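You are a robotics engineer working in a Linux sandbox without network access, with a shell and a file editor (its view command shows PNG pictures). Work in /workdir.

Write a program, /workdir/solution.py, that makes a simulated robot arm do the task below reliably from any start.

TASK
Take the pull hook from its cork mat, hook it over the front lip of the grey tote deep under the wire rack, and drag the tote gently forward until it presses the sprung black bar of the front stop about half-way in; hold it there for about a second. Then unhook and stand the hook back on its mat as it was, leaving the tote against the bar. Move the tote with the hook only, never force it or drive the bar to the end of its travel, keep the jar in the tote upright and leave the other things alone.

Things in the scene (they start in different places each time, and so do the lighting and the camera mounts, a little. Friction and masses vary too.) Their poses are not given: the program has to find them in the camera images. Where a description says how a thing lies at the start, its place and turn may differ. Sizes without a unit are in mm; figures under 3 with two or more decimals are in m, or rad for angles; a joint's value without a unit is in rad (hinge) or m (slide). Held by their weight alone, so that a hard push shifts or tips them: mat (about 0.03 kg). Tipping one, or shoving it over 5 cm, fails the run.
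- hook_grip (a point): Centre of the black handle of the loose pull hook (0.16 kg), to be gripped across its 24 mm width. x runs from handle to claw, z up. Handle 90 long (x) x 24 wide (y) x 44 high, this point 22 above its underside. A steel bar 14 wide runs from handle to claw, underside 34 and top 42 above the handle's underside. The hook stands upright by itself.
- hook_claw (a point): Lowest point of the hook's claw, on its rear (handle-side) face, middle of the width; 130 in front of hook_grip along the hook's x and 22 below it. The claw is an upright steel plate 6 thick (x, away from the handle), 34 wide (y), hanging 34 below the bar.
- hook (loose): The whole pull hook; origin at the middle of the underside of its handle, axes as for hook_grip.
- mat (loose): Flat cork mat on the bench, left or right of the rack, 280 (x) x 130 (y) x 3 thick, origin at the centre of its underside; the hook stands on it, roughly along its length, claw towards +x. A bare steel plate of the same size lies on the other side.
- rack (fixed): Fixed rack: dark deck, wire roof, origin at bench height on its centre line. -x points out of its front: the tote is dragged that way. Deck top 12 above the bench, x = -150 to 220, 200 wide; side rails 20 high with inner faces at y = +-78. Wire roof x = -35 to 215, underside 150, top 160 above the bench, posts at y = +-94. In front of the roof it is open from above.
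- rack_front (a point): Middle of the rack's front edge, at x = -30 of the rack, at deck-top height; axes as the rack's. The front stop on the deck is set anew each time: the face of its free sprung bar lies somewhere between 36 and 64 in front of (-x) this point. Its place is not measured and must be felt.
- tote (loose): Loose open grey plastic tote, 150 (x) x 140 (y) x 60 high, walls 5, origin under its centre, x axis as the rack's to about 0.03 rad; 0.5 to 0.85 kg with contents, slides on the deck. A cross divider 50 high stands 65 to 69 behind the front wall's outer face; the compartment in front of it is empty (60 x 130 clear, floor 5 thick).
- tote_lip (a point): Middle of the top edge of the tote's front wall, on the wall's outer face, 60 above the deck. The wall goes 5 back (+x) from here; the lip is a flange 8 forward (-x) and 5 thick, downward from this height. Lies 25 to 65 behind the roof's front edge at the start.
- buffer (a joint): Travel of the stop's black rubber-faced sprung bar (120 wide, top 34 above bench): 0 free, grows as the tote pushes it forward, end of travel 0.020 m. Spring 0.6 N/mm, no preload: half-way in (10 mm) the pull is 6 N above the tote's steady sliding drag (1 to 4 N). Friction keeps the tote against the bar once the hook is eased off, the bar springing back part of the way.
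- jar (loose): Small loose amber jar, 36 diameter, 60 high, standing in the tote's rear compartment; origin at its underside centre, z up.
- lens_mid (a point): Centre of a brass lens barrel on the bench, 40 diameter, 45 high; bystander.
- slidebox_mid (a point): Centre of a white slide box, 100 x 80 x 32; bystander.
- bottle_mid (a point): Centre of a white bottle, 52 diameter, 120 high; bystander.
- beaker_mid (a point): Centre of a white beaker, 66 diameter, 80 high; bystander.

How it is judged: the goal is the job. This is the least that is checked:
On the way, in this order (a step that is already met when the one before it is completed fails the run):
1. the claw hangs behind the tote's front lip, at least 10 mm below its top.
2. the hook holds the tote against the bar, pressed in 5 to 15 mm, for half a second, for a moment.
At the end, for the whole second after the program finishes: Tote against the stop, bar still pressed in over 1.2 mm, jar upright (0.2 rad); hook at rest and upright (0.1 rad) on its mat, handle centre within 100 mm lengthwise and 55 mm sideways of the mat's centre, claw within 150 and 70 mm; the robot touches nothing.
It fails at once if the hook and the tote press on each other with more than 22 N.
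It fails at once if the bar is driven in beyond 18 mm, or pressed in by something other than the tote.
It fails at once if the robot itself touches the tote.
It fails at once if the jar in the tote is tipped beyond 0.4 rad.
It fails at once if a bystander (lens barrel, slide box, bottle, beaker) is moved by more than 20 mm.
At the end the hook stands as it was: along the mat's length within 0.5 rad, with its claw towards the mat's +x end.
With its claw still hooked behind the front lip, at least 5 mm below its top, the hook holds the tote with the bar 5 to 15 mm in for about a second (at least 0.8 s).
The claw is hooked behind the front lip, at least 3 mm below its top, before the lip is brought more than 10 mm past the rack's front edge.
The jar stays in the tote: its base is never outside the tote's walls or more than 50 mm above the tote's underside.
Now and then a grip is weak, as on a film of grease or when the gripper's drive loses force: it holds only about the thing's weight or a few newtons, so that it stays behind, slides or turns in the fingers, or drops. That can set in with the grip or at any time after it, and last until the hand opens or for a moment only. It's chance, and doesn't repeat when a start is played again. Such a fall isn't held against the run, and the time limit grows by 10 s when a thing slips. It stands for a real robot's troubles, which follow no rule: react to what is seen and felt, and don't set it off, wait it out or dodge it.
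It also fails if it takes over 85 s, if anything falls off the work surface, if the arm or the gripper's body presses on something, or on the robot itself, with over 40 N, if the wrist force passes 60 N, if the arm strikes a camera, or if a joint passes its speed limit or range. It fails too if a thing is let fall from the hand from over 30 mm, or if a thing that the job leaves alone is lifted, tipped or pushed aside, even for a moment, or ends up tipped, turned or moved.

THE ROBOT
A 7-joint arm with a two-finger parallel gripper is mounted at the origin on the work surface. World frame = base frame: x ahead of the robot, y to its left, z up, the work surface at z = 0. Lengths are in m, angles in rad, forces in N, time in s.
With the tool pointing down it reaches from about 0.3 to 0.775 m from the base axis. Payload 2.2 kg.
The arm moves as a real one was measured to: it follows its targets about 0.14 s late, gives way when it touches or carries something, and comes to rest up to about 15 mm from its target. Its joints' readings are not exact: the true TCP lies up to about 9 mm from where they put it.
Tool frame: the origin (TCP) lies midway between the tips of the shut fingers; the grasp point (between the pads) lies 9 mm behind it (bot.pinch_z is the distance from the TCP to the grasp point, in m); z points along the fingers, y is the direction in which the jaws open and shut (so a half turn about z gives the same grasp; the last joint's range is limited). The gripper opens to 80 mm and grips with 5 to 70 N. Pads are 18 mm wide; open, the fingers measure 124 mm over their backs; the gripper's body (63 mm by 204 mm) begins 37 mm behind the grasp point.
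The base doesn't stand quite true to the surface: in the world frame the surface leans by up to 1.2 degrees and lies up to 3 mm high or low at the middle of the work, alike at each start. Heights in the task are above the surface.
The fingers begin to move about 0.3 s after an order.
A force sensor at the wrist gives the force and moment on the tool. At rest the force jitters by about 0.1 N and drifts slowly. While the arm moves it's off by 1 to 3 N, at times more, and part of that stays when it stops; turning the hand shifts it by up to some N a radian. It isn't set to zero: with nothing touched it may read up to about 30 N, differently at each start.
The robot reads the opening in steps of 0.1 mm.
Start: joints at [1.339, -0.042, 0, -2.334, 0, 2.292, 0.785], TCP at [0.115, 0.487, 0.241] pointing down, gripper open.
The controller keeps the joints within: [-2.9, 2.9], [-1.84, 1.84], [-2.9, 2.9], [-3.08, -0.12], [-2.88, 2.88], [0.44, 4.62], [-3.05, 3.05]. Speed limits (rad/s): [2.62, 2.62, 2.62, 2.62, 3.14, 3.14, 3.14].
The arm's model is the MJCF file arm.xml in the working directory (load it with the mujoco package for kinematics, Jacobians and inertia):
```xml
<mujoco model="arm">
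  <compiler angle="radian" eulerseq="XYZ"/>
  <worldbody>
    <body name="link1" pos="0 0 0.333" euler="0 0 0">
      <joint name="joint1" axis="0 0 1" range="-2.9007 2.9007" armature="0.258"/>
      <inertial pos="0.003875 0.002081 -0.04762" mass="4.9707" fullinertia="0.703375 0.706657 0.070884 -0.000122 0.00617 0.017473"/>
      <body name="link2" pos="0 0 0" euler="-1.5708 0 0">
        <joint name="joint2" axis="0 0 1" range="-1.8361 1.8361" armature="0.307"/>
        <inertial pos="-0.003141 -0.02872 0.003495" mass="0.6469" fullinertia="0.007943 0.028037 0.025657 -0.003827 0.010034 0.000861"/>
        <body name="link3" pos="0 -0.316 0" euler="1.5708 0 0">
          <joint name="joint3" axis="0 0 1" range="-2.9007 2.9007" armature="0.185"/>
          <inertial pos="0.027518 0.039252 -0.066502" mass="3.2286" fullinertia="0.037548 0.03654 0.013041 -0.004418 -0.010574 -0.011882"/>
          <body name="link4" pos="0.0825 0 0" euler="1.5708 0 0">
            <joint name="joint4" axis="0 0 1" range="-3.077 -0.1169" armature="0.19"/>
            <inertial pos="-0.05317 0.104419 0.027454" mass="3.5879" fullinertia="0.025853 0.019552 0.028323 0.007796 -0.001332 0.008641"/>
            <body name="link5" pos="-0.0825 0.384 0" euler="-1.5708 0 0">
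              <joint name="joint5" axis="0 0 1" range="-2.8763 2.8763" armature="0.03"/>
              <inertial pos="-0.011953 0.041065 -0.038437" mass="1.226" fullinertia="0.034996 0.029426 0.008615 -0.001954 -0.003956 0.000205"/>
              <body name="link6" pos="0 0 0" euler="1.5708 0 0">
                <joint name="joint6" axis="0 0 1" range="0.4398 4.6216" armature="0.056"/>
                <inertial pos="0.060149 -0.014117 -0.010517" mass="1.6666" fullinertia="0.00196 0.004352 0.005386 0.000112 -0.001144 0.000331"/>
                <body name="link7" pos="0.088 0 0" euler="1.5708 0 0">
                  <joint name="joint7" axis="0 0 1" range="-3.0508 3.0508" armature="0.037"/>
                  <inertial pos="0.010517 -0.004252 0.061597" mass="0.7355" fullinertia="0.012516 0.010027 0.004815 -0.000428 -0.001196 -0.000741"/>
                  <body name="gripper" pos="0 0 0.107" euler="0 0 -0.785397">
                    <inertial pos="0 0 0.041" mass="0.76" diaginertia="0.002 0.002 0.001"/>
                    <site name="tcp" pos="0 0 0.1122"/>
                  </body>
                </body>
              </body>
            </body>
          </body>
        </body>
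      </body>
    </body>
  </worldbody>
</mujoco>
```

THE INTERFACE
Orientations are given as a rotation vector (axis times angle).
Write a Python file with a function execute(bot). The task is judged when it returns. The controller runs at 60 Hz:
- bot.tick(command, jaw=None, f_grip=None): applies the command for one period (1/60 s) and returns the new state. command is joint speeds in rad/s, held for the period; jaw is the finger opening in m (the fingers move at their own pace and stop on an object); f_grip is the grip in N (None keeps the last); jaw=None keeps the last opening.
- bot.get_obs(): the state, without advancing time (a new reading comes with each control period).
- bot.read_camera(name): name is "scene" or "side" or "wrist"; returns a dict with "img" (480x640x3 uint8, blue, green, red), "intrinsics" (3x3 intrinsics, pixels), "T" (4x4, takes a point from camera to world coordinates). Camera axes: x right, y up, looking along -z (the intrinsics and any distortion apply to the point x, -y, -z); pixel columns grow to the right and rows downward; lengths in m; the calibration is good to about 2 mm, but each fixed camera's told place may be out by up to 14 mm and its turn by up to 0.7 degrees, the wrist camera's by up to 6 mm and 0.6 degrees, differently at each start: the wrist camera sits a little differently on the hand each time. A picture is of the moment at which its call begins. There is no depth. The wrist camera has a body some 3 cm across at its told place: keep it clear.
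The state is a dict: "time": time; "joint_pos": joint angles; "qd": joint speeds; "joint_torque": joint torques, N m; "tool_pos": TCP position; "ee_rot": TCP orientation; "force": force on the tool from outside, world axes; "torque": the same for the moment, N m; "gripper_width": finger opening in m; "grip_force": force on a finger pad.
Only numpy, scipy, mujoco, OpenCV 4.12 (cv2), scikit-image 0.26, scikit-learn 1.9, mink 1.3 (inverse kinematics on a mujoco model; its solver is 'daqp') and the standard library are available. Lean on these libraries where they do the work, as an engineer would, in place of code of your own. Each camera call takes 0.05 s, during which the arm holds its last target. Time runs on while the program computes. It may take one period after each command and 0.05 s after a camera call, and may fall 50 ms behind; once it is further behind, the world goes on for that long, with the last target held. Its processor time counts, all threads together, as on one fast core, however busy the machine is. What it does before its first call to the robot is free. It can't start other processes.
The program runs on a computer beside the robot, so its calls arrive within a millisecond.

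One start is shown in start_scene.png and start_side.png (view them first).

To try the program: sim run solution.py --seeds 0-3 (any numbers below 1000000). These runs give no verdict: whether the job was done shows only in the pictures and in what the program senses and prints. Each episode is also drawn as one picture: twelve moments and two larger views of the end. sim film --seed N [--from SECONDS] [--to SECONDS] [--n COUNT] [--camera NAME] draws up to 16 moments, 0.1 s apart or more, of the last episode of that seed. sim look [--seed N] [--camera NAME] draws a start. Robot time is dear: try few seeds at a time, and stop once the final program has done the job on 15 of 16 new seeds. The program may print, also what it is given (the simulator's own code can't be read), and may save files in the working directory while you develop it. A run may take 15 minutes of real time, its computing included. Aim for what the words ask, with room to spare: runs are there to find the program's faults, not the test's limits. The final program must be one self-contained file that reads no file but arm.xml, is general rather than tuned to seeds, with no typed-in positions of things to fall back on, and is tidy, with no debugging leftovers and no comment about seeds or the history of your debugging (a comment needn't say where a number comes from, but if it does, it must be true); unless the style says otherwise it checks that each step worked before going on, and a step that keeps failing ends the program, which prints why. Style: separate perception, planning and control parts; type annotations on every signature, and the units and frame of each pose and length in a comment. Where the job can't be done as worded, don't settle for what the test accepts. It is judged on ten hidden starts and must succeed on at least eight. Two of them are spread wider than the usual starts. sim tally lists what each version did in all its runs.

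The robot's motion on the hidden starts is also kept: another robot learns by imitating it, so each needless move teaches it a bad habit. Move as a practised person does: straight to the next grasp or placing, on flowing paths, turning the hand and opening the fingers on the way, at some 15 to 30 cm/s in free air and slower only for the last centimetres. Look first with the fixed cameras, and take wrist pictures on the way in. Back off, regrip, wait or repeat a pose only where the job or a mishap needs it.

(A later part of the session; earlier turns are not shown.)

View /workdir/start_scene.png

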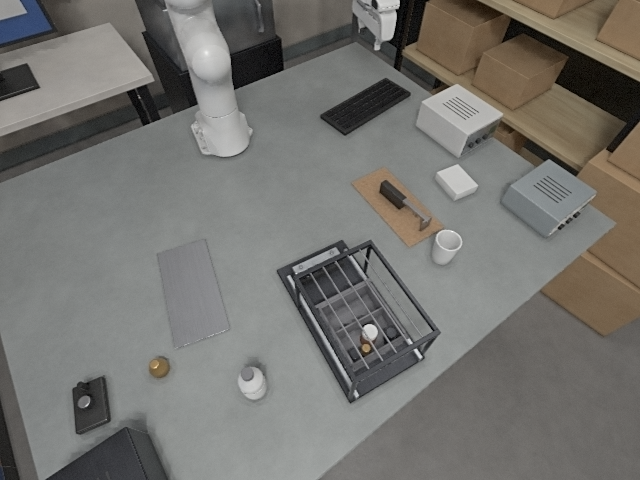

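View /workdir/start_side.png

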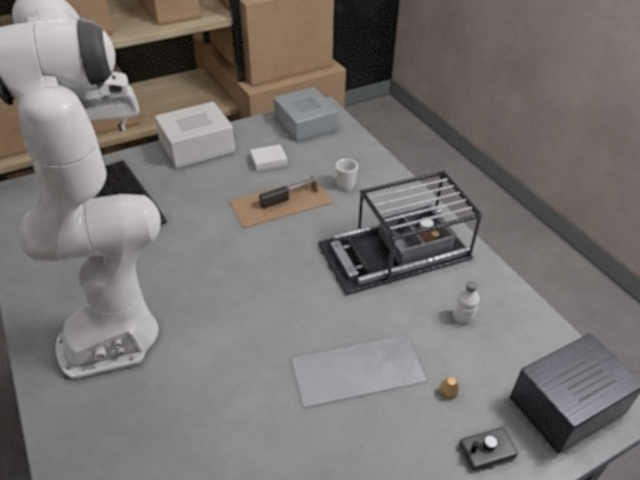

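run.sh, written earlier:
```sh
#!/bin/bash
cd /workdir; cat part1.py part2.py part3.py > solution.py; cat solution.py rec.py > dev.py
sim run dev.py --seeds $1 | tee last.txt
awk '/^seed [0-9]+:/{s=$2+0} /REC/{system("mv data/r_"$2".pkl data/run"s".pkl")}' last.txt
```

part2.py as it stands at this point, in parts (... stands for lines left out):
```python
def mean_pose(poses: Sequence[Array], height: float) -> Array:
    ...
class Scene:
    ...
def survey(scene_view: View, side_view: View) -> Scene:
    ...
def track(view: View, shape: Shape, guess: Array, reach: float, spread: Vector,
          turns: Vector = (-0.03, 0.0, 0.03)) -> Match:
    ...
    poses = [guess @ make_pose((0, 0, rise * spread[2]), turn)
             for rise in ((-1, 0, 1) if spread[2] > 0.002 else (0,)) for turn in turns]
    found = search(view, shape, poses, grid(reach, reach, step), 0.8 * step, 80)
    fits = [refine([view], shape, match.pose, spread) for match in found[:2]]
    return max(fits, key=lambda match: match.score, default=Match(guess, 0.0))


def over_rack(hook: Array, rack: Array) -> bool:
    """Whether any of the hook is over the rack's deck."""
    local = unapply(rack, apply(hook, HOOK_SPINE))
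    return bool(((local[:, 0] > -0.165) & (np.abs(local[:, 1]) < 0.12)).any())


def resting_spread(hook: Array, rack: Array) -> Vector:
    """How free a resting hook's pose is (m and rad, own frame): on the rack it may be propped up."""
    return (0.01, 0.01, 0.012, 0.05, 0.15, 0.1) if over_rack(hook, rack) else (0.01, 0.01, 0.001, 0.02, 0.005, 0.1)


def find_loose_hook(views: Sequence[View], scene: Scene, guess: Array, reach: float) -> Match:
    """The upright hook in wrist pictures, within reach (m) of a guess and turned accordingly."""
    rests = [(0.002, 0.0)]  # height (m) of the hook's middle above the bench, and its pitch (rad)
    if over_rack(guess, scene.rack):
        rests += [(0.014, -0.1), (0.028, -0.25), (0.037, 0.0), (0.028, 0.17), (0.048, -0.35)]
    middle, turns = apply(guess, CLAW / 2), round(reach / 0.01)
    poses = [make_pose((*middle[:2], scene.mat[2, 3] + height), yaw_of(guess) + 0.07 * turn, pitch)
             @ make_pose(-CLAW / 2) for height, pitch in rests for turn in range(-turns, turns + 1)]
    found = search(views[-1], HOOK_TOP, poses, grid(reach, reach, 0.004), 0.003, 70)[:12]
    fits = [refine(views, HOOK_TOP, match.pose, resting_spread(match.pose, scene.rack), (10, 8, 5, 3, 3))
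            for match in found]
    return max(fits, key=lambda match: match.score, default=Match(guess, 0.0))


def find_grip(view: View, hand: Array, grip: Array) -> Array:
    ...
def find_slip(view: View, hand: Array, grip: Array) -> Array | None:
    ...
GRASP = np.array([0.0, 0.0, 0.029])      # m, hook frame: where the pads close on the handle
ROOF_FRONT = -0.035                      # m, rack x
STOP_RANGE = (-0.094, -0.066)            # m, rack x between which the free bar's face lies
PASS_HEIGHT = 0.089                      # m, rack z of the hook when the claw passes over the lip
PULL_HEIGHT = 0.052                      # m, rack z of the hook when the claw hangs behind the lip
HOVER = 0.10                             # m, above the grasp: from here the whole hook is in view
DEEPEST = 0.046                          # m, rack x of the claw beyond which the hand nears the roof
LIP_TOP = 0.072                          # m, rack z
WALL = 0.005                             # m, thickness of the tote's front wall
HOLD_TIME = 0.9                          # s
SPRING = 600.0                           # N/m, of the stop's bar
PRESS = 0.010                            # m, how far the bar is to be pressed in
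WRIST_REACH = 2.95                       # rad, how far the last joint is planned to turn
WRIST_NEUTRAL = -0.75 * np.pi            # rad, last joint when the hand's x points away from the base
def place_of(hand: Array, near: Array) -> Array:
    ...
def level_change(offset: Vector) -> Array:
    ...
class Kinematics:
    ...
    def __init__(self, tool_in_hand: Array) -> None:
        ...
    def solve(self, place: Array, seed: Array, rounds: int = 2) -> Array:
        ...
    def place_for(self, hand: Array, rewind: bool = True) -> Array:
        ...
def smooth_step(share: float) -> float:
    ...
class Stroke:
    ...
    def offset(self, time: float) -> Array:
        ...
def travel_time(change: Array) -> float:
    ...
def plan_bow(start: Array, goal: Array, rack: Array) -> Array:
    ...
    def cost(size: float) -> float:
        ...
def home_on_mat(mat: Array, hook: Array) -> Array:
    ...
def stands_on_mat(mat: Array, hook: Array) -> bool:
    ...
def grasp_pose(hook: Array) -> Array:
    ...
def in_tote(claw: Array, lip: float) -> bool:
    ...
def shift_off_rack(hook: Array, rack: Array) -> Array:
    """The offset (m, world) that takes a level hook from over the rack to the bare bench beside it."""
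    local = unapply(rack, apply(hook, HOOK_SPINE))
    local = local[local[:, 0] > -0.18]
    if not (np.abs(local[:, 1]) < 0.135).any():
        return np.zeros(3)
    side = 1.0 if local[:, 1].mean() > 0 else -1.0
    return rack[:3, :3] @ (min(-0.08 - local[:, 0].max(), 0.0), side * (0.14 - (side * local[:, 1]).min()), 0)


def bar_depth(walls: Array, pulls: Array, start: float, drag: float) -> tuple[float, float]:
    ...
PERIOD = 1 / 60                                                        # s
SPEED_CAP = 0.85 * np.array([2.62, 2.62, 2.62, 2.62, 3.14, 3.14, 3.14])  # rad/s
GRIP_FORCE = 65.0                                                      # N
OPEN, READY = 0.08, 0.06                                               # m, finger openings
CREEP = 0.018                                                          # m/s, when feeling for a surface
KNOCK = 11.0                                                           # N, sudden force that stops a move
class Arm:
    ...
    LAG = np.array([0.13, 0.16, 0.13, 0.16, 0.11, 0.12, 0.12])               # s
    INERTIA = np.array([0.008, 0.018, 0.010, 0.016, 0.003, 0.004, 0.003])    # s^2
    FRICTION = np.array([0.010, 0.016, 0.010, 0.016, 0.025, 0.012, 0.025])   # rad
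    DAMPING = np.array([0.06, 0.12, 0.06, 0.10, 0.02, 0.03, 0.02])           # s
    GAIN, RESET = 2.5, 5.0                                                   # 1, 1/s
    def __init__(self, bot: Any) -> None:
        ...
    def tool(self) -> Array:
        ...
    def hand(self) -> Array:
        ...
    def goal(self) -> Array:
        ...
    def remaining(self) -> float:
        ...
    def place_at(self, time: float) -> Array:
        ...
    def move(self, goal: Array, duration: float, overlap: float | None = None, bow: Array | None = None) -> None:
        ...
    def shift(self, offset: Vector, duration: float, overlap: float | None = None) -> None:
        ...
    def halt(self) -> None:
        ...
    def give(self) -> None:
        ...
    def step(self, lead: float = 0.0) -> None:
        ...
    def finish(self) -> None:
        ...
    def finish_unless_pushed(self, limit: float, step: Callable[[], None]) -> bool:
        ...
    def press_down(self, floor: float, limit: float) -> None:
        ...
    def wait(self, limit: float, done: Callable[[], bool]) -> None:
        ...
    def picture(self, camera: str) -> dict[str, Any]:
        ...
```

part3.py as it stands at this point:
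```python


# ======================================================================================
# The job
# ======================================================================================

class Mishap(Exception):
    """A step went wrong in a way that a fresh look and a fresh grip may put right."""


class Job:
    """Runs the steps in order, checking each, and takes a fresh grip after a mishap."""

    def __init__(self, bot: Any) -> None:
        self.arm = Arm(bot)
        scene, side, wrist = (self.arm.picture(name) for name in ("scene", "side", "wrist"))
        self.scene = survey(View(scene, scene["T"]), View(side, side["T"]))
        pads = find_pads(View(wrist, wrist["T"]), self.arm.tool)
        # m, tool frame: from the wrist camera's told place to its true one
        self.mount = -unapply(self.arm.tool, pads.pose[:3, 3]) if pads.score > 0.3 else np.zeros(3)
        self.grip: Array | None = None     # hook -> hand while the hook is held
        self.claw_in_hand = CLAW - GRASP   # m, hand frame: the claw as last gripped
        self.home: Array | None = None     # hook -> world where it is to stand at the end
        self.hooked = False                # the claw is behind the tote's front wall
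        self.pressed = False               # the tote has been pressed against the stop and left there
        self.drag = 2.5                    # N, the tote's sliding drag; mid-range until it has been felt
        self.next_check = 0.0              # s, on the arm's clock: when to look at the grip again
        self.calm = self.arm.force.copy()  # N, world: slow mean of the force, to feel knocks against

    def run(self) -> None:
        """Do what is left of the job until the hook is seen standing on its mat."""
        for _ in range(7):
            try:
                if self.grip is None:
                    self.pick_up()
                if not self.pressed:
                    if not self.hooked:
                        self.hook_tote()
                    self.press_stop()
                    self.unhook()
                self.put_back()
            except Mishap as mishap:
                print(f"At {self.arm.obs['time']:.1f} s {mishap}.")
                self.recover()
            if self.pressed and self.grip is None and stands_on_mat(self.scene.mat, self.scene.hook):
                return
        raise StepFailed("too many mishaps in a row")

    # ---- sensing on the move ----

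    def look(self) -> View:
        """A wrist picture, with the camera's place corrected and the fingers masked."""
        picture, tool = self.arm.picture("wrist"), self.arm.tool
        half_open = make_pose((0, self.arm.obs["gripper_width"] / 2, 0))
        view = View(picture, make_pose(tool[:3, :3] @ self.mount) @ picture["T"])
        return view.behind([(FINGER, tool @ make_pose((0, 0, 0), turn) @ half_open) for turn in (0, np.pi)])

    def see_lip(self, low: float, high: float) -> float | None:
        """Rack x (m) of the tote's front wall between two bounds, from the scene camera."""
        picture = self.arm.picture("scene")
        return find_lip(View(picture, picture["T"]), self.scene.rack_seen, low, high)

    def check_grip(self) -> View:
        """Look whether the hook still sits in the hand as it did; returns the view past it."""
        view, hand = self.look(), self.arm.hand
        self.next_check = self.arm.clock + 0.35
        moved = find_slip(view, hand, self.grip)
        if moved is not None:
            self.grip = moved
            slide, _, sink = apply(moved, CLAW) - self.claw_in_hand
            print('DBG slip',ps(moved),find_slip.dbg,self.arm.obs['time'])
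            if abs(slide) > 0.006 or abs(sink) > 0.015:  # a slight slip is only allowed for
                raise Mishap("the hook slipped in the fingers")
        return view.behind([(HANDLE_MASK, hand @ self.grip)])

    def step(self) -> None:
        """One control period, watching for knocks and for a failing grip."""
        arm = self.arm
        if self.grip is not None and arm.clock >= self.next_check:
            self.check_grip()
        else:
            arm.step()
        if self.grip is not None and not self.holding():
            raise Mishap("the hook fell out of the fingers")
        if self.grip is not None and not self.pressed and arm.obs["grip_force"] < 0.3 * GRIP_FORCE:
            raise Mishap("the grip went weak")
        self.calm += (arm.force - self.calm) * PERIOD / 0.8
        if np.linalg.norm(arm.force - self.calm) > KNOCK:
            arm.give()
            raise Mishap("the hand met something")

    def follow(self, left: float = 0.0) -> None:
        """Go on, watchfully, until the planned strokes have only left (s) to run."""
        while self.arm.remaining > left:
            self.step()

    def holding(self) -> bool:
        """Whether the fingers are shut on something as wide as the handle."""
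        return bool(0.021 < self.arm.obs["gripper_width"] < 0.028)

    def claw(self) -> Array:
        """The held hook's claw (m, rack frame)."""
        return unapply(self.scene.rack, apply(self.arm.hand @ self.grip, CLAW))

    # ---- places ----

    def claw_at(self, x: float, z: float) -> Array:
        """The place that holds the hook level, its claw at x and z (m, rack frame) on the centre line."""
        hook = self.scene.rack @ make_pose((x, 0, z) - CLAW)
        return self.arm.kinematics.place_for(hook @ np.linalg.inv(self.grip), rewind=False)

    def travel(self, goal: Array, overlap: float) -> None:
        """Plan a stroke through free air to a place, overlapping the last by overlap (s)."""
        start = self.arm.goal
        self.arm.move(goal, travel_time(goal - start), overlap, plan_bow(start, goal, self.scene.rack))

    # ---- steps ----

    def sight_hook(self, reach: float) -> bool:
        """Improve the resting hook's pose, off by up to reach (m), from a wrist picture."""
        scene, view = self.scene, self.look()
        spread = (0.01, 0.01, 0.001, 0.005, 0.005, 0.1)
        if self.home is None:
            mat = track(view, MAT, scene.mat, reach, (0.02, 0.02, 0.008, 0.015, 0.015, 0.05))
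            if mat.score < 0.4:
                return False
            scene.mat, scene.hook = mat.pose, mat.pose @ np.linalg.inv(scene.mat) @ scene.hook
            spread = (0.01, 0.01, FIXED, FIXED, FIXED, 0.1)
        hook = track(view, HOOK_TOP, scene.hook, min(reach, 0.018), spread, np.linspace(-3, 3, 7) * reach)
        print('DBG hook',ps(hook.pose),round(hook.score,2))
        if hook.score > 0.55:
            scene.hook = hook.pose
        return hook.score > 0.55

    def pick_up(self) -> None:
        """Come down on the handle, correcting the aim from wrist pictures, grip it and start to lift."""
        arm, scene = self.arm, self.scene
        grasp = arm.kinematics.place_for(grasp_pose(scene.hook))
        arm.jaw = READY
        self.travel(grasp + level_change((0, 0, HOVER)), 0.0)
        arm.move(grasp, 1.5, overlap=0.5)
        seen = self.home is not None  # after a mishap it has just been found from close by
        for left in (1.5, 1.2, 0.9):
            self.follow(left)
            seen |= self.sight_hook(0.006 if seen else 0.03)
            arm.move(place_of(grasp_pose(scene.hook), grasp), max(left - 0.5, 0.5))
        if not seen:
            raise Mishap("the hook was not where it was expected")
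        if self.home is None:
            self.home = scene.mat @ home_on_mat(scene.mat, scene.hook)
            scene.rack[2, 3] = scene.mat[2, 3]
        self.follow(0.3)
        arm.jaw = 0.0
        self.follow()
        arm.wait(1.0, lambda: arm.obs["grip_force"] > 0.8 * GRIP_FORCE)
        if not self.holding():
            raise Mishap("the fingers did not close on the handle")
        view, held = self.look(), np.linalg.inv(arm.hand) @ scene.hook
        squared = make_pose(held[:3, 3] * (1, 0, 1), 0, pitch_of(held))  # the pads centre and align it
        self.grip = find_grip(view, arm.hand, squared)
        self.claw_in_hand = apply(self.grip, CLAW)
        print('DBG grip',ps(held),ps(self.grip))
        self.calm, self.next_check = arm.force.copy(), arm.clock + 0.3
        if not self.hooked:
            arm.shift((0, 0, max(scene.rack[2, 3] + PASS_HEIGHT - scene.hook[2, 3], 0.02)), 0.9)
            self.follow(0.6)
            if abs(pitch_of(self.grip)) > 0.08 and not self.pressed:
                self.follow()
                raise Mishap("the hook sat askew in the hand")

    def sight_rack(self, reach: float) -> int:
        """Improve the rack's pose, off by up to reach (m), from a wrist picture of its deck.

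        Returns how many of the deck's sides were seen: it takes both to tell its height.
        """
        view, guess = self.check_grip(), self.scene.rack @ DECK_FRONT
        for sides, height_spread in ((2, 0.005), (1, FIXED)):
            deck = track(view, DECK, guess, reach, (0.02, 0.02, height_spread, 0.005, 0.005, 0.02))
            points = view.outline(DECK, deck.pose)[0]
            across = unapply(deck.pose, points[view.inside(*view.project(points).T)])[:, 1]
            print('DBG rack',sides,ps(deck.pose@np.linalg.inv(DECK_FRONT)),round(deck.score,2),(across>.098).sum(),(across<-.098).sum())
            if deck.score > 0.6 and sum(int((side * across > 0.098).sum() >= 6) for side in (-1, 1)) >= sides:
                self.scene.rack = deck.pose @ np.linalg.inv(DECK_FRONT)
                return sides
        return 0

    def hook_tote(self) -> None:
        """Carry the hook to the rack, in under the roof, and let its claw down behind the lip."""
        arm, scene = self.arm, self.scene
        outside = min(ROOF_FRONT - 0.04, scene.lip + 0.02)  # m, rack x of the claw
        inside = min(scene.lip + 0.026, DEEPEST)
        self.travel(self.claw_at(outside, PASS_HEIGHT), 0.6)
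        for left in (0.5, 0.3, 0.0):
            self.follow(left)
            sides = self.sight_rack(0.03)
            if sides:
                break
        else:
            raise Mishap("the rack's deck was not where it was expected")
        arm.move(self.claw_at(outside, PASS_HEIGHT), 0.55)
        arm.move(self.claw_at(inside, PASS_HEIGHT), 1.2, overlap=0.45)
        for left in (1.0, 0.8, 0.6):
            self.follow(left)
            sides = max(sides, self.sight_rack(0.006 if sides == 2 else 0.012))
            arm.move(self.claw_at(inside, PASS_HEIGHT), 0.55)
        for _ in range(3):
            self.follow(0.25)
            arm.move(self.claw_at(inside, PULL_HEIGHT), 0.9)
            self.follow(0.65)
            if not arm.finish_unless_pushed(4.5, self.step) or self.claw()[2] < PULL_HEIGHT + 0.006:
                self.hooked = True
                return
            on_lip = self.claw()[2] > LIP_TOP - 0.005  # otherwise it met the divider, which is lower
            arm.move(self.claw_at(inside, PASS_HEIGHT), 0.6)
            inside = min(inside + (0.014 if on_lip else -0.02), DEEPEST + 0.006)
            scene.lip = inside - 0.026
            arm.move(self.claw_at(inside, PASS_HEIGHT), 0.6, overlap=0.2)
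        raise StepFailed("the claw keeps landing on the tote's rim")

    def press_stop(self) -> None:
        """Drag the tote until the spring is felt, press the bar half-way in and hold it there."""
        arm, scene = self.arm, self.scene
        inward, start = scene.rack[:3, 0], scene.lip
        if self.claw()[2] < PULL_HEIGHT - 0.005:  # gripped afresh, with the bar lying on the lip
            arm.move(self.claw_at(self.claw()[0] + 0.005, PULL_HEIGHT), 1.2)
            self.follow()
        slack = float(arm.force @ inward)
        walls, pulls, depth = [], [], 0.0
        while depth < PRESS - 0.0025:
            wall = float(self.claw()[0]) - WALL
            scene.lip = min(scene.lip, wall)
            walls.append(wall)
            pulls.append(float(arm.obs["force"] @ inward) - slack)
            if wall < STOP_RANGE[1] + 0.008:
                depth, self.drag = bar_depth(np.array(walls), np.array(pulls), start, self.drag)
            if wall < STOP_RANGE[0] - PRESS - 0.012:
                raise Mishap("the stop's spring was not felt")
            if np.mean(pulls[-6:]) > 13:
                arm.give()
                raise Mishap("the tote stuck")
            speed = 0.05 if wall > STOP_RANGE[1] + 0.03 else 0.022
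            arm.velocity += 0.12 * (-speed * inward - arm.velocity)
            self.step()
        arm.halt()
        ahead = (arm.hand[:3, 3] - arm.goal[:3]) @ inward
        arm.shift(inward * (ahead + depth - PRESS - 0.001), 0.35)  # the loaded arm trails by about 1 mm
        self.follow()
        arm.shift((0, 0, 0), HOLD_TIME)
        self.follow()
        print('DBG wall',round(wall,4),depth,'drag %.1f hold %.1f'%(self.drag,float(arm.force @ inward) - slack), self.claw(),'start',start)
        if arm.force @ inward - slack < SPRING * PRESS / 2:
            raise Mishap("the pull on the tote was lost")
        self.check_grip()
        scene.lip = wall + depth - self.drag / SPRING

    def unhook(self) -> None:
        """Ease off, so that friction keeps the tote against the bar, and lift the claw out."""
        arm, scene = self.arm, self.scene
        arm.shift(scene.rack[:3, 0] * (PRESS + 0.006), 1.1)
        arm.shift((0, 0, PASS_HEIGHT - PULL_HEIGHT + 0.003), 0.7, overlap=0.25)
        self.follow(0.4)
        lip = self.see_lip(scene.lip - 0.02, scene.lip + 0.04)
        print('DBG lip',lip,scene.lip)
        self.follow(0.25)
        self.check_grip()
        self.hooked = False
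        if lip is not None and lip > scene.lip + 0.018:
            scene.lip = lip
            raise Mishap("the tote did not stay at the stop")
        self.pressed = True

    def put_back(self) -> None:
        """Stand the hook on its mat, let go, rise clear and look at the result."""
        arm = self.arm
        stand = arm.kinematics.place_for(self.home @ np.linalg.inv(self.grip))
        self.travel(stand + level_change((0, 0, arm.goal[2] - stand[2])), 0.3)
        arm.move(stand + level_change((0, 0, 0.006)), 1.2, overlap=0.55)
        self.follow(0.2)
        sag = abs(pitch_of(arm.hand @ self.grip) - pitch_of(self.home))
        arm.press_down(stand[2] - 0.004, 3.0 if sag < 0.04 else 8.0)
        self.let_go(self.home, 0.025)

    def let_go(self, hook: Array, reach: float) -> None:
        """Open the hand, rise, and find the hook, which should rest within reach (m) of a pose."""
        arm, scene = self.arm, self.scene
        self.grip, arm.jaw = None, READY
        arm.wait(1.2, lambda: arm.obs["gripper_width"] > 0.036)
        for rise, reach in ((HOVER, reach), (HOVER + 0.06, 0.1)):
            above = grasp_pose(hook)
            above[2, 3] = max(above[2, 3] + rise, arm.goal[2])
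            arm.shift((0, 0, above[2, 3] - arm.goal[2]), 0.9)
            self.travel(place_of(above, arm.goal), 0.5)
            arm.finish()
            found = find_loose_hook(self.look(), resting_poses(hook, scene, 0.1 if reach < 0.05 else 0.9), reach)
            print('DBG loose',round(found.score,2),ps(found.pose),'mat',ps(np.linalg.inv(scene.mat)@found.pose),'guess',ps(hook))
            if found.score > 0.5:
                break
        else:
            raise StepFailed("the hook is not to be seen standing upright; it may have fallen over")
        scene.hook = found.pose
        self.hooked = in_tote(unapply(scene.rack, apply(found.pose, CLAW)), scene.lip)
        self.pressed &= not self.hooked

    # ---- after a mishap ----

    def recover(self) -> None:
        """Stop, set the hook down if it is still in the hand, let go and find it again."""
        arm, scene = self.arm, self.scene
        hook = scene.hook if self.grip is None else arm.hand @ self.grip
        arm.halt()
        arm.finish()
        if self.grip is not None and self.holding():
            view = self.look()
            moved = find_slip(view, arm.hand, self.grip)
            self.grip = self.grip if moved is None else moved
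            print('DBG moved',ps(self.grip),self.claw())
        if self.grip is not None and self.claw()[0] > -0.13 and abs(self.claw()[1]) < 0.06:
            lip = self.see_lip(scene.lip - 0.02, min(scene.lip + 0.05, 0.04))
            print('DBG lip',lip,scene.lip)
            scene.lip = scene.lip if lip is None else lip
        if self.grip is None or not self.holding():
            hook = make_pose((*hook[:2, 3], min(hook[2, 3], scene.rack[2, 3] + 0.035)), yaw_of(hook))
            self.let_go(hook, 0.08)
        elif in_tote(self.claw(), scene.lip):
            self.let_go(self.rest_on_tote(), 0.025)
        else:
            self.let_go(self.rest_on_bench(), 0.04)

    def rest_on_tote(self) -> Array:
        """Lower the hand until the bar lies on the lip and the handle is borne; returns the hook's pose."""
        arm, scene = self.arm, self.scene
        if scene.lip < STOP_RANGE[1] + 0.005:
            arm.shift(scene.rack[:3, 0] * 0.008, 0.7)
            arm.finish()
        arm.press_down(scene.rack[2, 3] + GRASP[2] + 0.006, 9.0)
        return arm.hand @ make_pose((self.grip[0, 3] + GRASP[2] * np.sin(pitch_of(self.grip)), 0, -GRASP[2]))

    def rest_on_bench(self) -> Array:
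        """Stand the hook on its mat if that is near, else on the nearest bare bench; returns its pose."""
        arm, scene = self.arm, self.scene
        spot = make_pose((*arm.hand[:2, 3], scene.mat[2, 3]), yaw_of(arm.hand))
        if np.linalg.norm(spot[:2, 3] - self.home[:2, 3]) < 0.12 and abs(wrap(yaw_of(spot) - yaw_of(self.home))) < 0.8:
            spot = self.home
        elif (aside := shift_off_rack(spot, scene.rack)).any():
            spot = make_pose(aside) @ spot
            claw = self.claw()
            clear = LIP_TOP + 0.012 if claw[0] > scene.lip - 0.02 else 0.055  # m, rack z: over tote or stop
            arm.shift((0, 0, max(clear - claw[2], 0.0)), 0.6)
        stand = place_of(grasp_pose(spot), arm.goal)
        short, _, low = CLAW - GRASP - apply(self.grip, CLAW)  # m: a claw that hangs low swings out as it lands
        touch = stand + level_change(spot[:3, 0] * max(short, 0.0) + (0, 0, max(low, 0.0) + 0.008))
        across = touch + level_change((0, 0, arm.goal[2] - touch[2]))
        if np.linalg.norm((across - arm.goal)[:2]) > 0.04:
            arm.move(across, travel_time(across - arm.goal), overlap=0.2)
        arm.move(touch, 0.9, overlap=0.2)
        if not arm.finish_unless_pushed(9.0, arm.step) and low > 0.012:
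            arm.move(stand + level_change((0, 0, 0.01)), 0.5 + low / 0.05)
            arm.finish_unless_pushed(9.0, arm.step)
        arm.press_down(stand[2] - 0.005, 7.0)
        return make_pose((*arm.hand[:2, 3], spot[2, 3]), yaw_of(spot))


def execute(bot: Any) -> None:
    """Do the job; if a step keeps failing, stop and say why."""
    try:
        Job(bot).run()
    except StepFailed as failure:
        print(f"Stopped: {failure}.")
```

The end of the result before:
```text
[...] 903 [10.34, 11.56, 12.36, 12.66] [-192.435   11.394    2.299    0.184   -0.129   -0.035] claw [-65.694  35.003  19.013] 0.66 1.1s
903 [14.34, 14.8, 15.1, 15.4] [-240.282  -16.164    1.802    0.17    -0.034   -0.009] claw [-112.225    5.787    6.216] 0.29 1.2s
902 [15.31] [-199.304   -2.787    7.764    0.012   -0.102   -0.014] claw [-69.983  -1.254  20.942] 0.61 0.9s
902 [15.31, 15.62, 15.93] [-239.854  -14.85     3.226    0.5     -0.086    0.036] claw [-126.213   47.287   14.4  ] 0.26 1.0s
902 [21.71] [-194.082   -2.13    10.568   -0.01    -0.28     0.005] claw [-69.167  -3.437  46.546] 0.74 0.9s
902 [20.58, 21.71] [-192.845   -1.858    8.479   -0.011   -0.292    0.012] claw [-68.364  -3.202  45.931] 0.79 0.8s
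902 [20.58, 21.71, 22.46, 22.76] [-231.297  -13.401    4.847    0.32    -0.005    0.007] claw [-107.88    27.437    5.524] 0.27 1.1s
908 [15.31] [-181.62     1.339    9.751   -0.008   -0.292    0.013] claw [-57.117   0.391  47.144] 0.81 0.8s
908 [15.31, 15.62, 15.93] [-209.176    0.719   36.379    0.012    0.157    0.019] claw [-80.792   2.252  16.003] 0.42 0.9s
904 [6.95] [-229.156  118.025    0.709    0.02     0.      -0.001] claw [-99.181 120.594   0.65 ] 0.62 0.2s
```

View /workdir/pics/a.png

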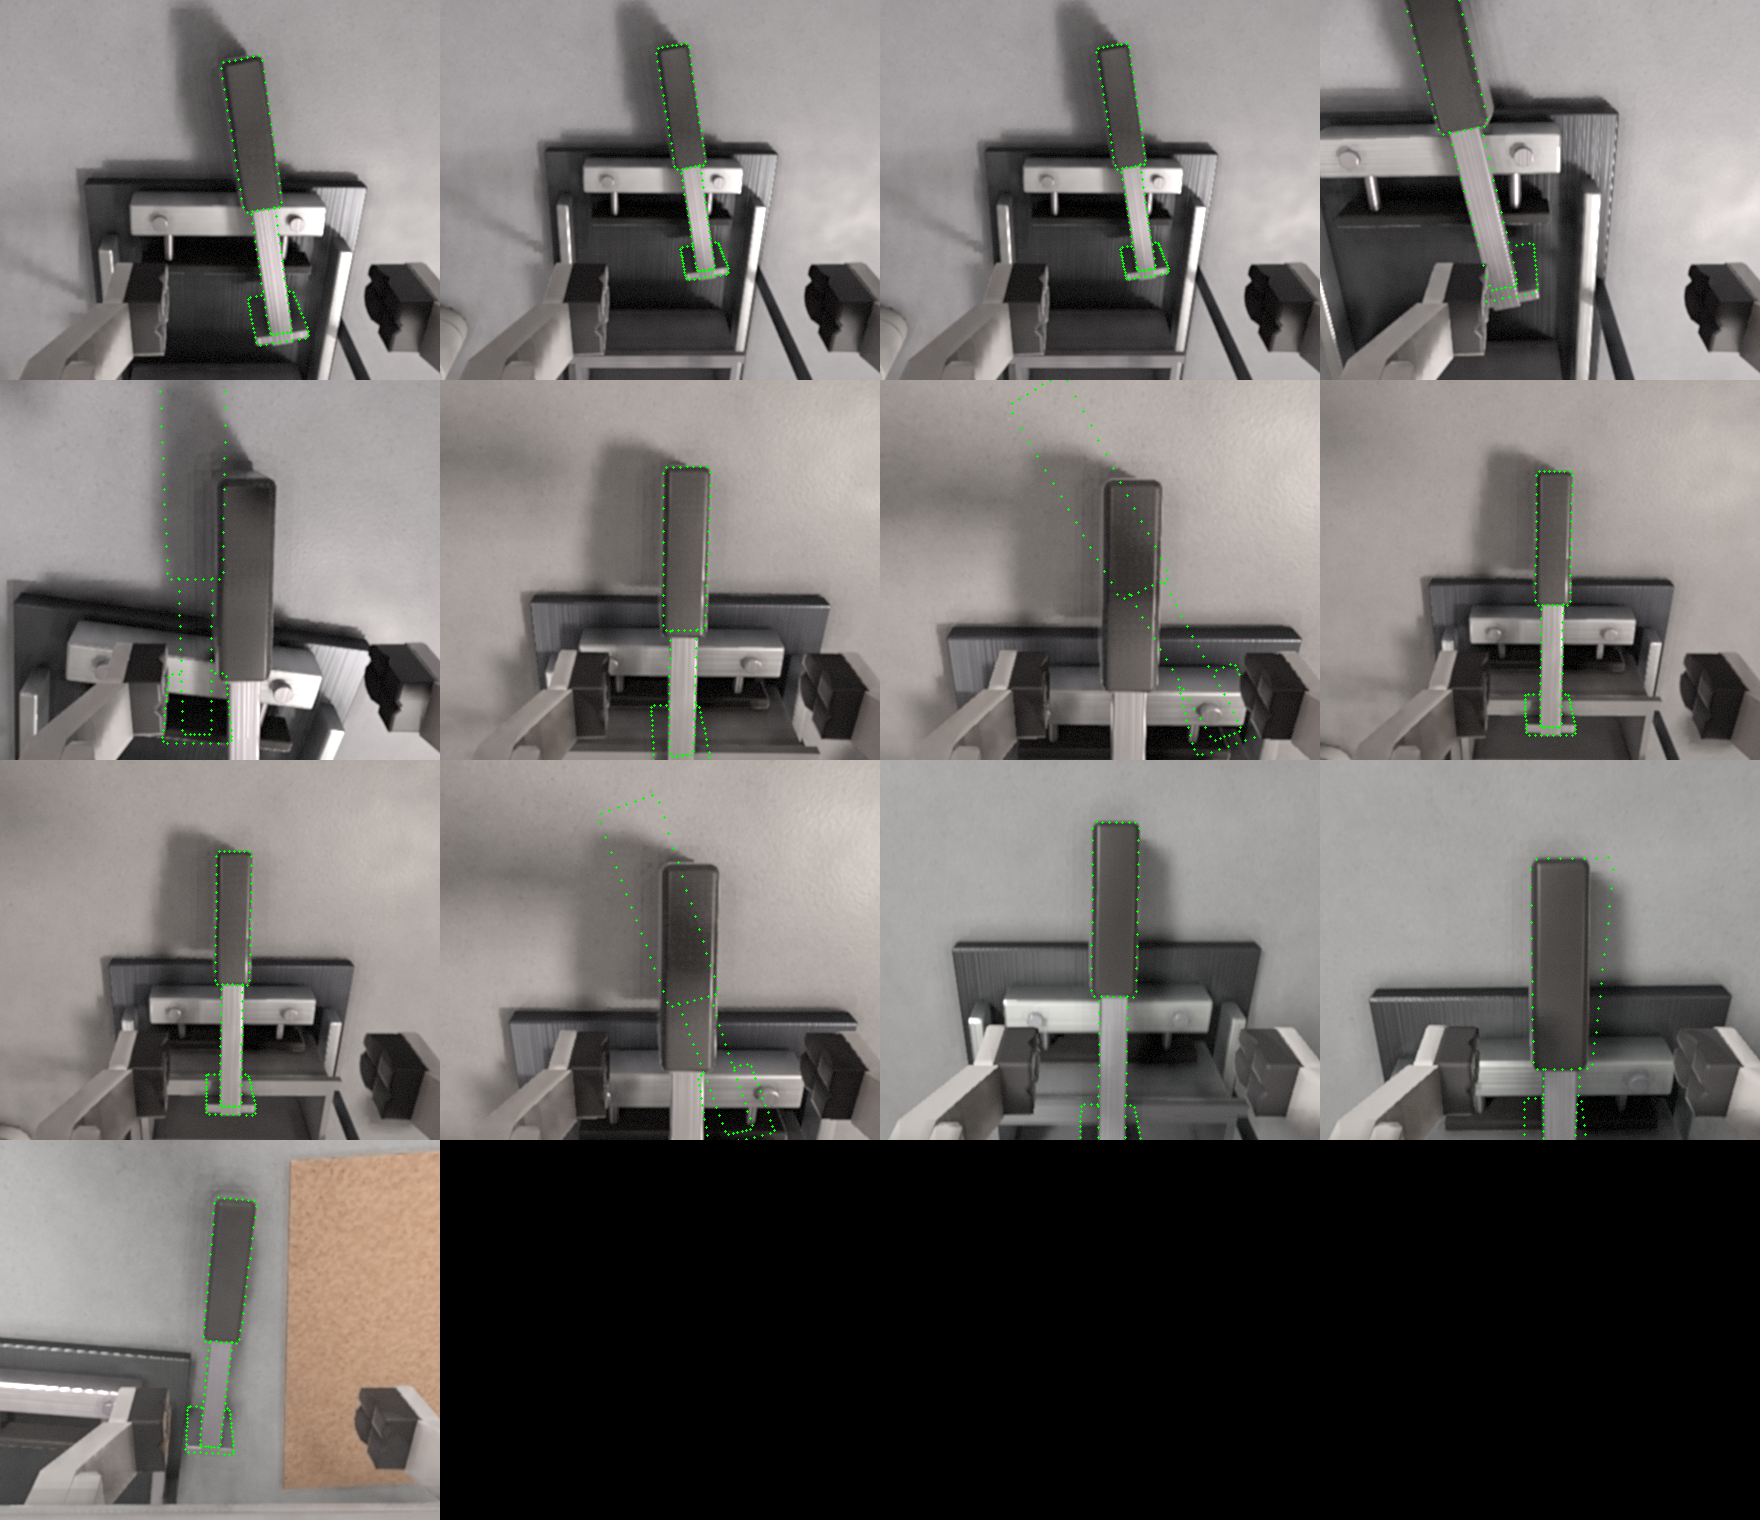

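```bash
cd /workdir; python - <<'E'
def rep(a,b):
    global s
    assert a in s,a
    s=s.replace(a,b)
s=open('part2.py').read()
rep('''def find_loose_hook(views: Sequence[View], scene''','def find_loose_hook(view: View, scene')
rep("The upright hook in wrist pictures, within","The upright hook in a wrist picture of all of it, within")
rep("search(views[-1], HOOK_TOP","search(view, HOOK_TOP")
rep("refine(views, HOOK_TOP, match.pose, resting","refine([view], HOOK_TOP, match.pose, resting")
rep('''    local = unapply(rack, apply(hook, HOOK_SPINE))
    local = local[local[:, 0] > -0.18]
    if not (np.abs(local[:, 1]) < 0.135).any():
        return np.zeros(3)
''','''    local = unapply(rack, apply(hook, HOOK_SPINE))
    local = local[local[:, 0] > -0.18]
''')
open('part2.py','w').write(s)
s=open('part3.py').read()
a=s.index('    def sight_hook');b=s.index('    def pick_up')
s=s[:a]+'''    def sight_hook(self, reach: float) -> bool:
        """Improve the resting hook's pose, off by up to reach (m), from a wrist picture."""
        scene, view = self.scene, self.look()
        if self.hook_view is not None:
            hook = refine([self.hook_view, view], HOOK_TOP, scene.hook, resting_spread(scene.hook, scene.rack))
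        else:  # still as at the start: the mat gives its height and tilt
            mat = track(view, MAT, scene.mat, reach, (0.02, 0.02, 0.008, 0.015, 0.015, 0.05))
            if mat.score < 0.4:
                return False
            scene.mat, scene.hook = mat.pose, mat.pose @ np.linalg.inv(scene.mat) @ scene.hook
            hook = track(view, HOOK_TOP, scene.hook, min(reach, 0.018), (0.01, 0.01, FIXED, FIXED, FIXED, 0.1),
                         np.linspace(-3, 3, 7) * reach)
        print('DBG hook',ps(hook.pose),round(hook.score,2))
        if hook.score > HOOK_SEEN:
            scene.hook = hook.pose
        return hook.score > HOOK_SEEN

'''+s[b:]
rep("seen = self.home is not None  # after a mishap it has just been found from close by","seen = False")
rep("lambda: arm.obs[\"grip_force\"] > 0.8 * GRIP_FORCE)","lambda: self.holding() and arm.obs[\"grip_force\"] > 0.8 * GRIP_FORCE)")
rep("        self.hooked = False                #","        self.hook_view: View | None = None  # the whole hook from above, since it was last let go\n        self.hooked = False                #")
rep("if abs(slide) > 0.006 or abs(sink) > 0.015:  # a slight slip is only allowed for","if not (-0.006 < slide < 0.0025 and abs(sink) < 0.015):  # a slight turn needs no fresh grip")
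a=s.index('    def let_go');b=s.index('    # ---- after a mishap')
s=s[:a]+'''    def let_go(self, hook: Array, rise: float, reach: float) -> None:
        """Open the hand, go up by rise (m) and find the hook, expected within reach (m) of a pose."""
        arm, scene = self.arm, self.scene
        self.grip, arm.jaw = None, READY
        arm.wait(1.2, lambda: arm.obs["gripper_width"] > 0.036)
        for rise, reach in ((rise, reach), (0.2, 0.12)):
            above = place_of(grasp_pose(hook), arm.goal)
            above[2] = max(above[2] + rise, arm.goal[2])
            arm.shift((0, 0, above[2] - arm.goal[2]), 0.5 + 4 * (above[2] - arm.goal[2]))
            if np.linalg.norm((above - arm.goal)[:4]) > 0.02:
                self.travel(above, 0.5)
            arm.finish()
            self.hook_view = self.look()
            found = find_loose_hook(self.hook_view, scene, hook, reach)
            print('DBG loose',round(found.score,2),'rack',ps(np.linalg.inv(scene.rack)@found.pose),'mat',ps(np.linalg.inv(scene.mat)@found.pose)[[0,1,3]])
            if found.score > HOOK_SEEN:
                break
        else:
            raise StepFailed("the hook is not to be seen standing upright; it may have fallen over")
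        scene.hook = found.pose
        self.hooked = in_tote(unapply(scene.rack, apply(found.pose, CLAW)), scene.lip)
        self.pressed &= not self.hooked

'''+s[b:]
rep("self.let_go(self.home, 0.025)","self.let_go(self.home, HOVER, 0.025)")
rep("self.let_go(hook, 0.08)","self.let_go(hook, 1.5 * HOVER, 0.08)")
rep("self.let_go(self.rest_on_tote(), 0.025)","self.let_go(self.rest_on_tote(), 1.5 * HOVER, 0.03)")
rep("self.let_go(self.rest_on_bench(), 0.04)","self.let_go(self.rest_on_bench(), 1.3 * HOVER, 0.05)")
rep('''        elif (aside := shift_off_rack(spot, scene.rack)).any():
            spot = make_pose(aside) @ spot
''','''        elif over_rack(spot, scene.rack):
            spot = make_pose(shift_off_rack(spot, scene.rack)) @ spot
''')
open('part3.py','w').write(s)
s=open('part2.py').read()
rep("def over_rack","HOOK_SEEN = 0.55  # least score of a match that is taken for the hook\n\n\ndef over_rack")
open('part2.py','w').write(s)
E
cat > inject.json <<'E'
{"61b4be":["hook_tote",0.0,0.0241,99],"9eb819":["press_stop",0.3,0.03,0.3],"2859a8":["hook_tote",2.1,0.0243,0.06],"bbda2e":["press_stop",2.0,0.0242,99],"b8a17a":["unhook",0.7,0.03,0.3],"3b4e7b":["put_back",0.9,0.03,0.3]}
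E
./run.sh 1,2,4,8,9,10 | grep -v -E "drawn|DBG (rack|hook)"
```

```text
seed 1: ran (28.01 s, 0.54 s of it while the program computed)
  peaks (forces smoothed over 0.04 s; joint_speed as a share of its limit): {'wrist_N': 24.79, 'joint_speed': 0.79}
  printed:
    DBG grip [ -0.077  -0.403 -29.166   0.     -0.003  -0.005] [  0.237  -0.407 -29.034   0.002  -0.005  -0.   ]
    DBG slip [ 15.687  -0.408 -39.561   0.003   0.893   0.003] (0.10543688386678696, 0.673031747341156, np.float64(140.66881709433645)) 5.0583
    At 5.1 s the hook slipped in the fingers.
    DBG moved [ 15.687  -0.408 -39.561   0.003   0.893   0.003] [-0.117  0.065 -0.024]
    INJ ['hook_tote', 0.0, 0.0241, 99] 4.3-9.7
    DBG loose 0.68 rack [-197.327  145.07     1.758   -0.052   -0.      -0.001] mat [ -53.867 -148.587    0.154]
    DBG grip [  0.041  -0.227 -29.016  -0.001  -0.005  -0.009] [ -0.816  -0.432 -28.608   0.003  -0.006  -0.   ]
    DBG wall -0.0957 0.0075 drag 3.7 hold 9.0 [-0.093  0.     0.052] start 0.012999999999999963
    DBG lip -0.09542763128122564 -0.09442763128122558
    DBG loose 0.75 rack [-145.802  282.791    1.958   -0.313    0.      -0.004] mat [-29.092   1.174  -0.102]
    REC 61b4be
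seed 2: ran (18.77 s, 1.95 s of it while the program computed)
  peaks (forces smoothed over 0.04 s; joint_speed as a share of its limit): {'wrist_N': 12.05, 'joint_speed': 0.75}
  printed:
    DBG grip [  0.265  -0.203 -29.045  -0.001   0.      0.001] [ -0.2    -0.204 -28.984   0.      0.001  -0.   ]
    At 4.0 s the grip went weak.
    DBG moved [ -0.2    -0.204 -28.984   0.      0.001  -0.   ] [-0.154  0.318  0.017]
    DBG loose 0.85 rack [-280.418  334.437    1.81    -0.095   -0.      -0.002] mat [-58.173   7.166  -0.114]
    DBG grip [  0.156  -0.084 -29.122  -0.001  -0.003  -0.008] [ -0.414   0.342 -28.312   0.     -0.002  -0.   ]
    INJ ['press_stop', 0.3, 0.03, 0.3] 13.0-13.3
    At 13.4 s the hook fell out of the fingers.
    DBG lip 0.0032484044101140637 -0.001751595589885903
    DBG loose 0.39 rack [-115.091   66.581    2.953    0.014   -0.011    0.007] mat [ 106.797 -272.808   -0.013]
    DBG loose 0.46 rack [-117.622  -71.651   35.929   -0.111    0.236   -0.032] mat [ 100.512 -410.983   -0.137]
    Stopped: the hook is not to be seen standing upright; it may have fallen over.
    REC 9eb819
seed 4: ran (18.58 s, 0.47 s of it while the program computed)
  peaks (forces smoothed over 0.04 s; joint_speed as a share of its limit): {'wrist_N': 8.94, 'joint_speed': 0.84}
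  printed:
    DBG grip [  0.213  -0.551 -29.071  -0.001  -0.003   0.   ] [  0.276  -0.516 -28.368   0.002  -0.002  -0.   ]
    INJ ['hook_tote', 2.1, 0.0243, 0.06] 6.4-6.5
    DBG wall -0.0863 0.00775 drag 3.3 hold 8.3 [-0.084  0.     0.052] start 0.024999999999999988
    DBG lip -0.08300936724444057 -0.08400936724444052
    DBG loose 0.79 rack [-228.433  251.192    2.237    0.209   -0.      -0.002] mat [-58.098  21.353   0.054]
    REC 2859a8
seed 8: ran (22.95 s, 2.58 s of it while the program computed)
  peaks (forces smoothed over 0.04 s; joint_speed as a share of its limit): {'wrist_N': 9.75, 'joint_speed': 0.81}
  printed:
    DBG grip [ -0.102  -0.226 -29.117   0.001   0.001   0.001] [  0.557   0.677 -30.188  -0.004   0.001  -0.   ]
    DBG wall -0.0804 0.0075 drag 3.8 hold 9.2 [-0.078  0.     0.052] start -0.0019999999999999254
    INJ ['unhook', 0.7, 0.03, 0.3] 12.5-12.8
    At 12.9 s the hook fell out of the fingers.
    DBG lip -0.07822134966617873 -0.07922134966617866
    DBG loose 0.75 rack [-145.251  -67.864   40.402   -0.03     0.089   -0.004] mat [  -0.731 -339.961    0.014]
    At 16.1 s the hook was not where it was expected.
    DBG loose 0.56 rack [-104.387  -83.754   42.42    -0.022    0.177    0.003] mat [  40.79  -354.036    0.022]
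    At 18.4 s the hook was not where it was expected.
    DBG loose 0.51 rack [-61.341 -49.392   5.53   -0.011   0.016  -0.   ] mat [  82.325 -317.838    0.033]
    DBG loose 0.46 rack [-112.469  -86.349   34.86     0.056    0.007    0.007] mat [  32.84  -356.989    0.1  ]
    Stopped: the hook is not to be seen standing upright; it may have fallen over.
    REC b8a17a
seed 9: ran (19.05 s, 0.63 s of it while the program computed)
  peaks (forces smoothed over 0.04 s; joint_speed as a share of its limit): {'wrist_N': 4.82, 'joint_speed': 0.82}
  printed:
    DBG grip [ -0.176  -0.533 -29.094  -0.001   0.002   0.002] [  0.545  -0.243 -28.827  -0.001   0.004  -0.   ]
    At 12.0 s the stop's spring was not felt.
    DBG moved [  0.545  -0.243 -28.827  -0.001   0.004  -0.   ] [-0.113 -0.     0.052]
    DBG lip -0.06731725218597118 -0.11631725218597118
    INJ ['press_stop', 2.0, 0.0242, 99] 9.4-15.1
    DBG loose 0.34 rack [-202.971   93.201   -2.098   -0.06    -0.028   -0.03 ] mat [ -40.331 -173.285   -0.047]
    DBG loose 0.54 rack [-132.566   79.808   -0.579   -0.076    0.055    0.003] mat [  30.238 -185.775   -0.064]
    Stopped: the hook is not to be seen standing upright; it may have fallen over.
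    REC bbda2e
seed 10: ran (28.38 s, 0.55 s of it while the program computed)
  peaks (forces smoothed over 0.04 s; joint_speed as a share of its limit): {'wrist_N': 9.78, 'joint_speed': 0.63}
  printed:
    DBG grip [  0.548   0.904 -28.956  -0.001  -0.      0.009] [  1.627  -0.452 -28.424   0.003  -0.002   0.   ]
    DBG wall -0.0904 0.0075 drag 3.9 hold 8.9 [-0.088  0.     0.052] start 0.005999999999999953
    DBG lip -0.08933705103812341 -0.08933705103812338
    INJ ['put_back', 0.9, 0.03, 0.3] 17.6-17.9
    At 18.0 s the hook fell out of the fingers.
    DBG loose 0.77 rack [-178.471 -135.789    6.741   -1.224   -0.      -0.001] mat [ -49.012 -161.228    1.695]
    DBG grip [ -0.184  -0.649 -29.539   0.     -0.004  -0.009] [  0.97   -0.856 -30.369   0.002  -0.006  -0.   ]
    DBG loose 0.8 rack [-152.404 -292.928    6.497   -3.009    0.       0.001] mat [-39.819  -2.213  -0.09 ]
    REC 3b4e7b
6 run
```

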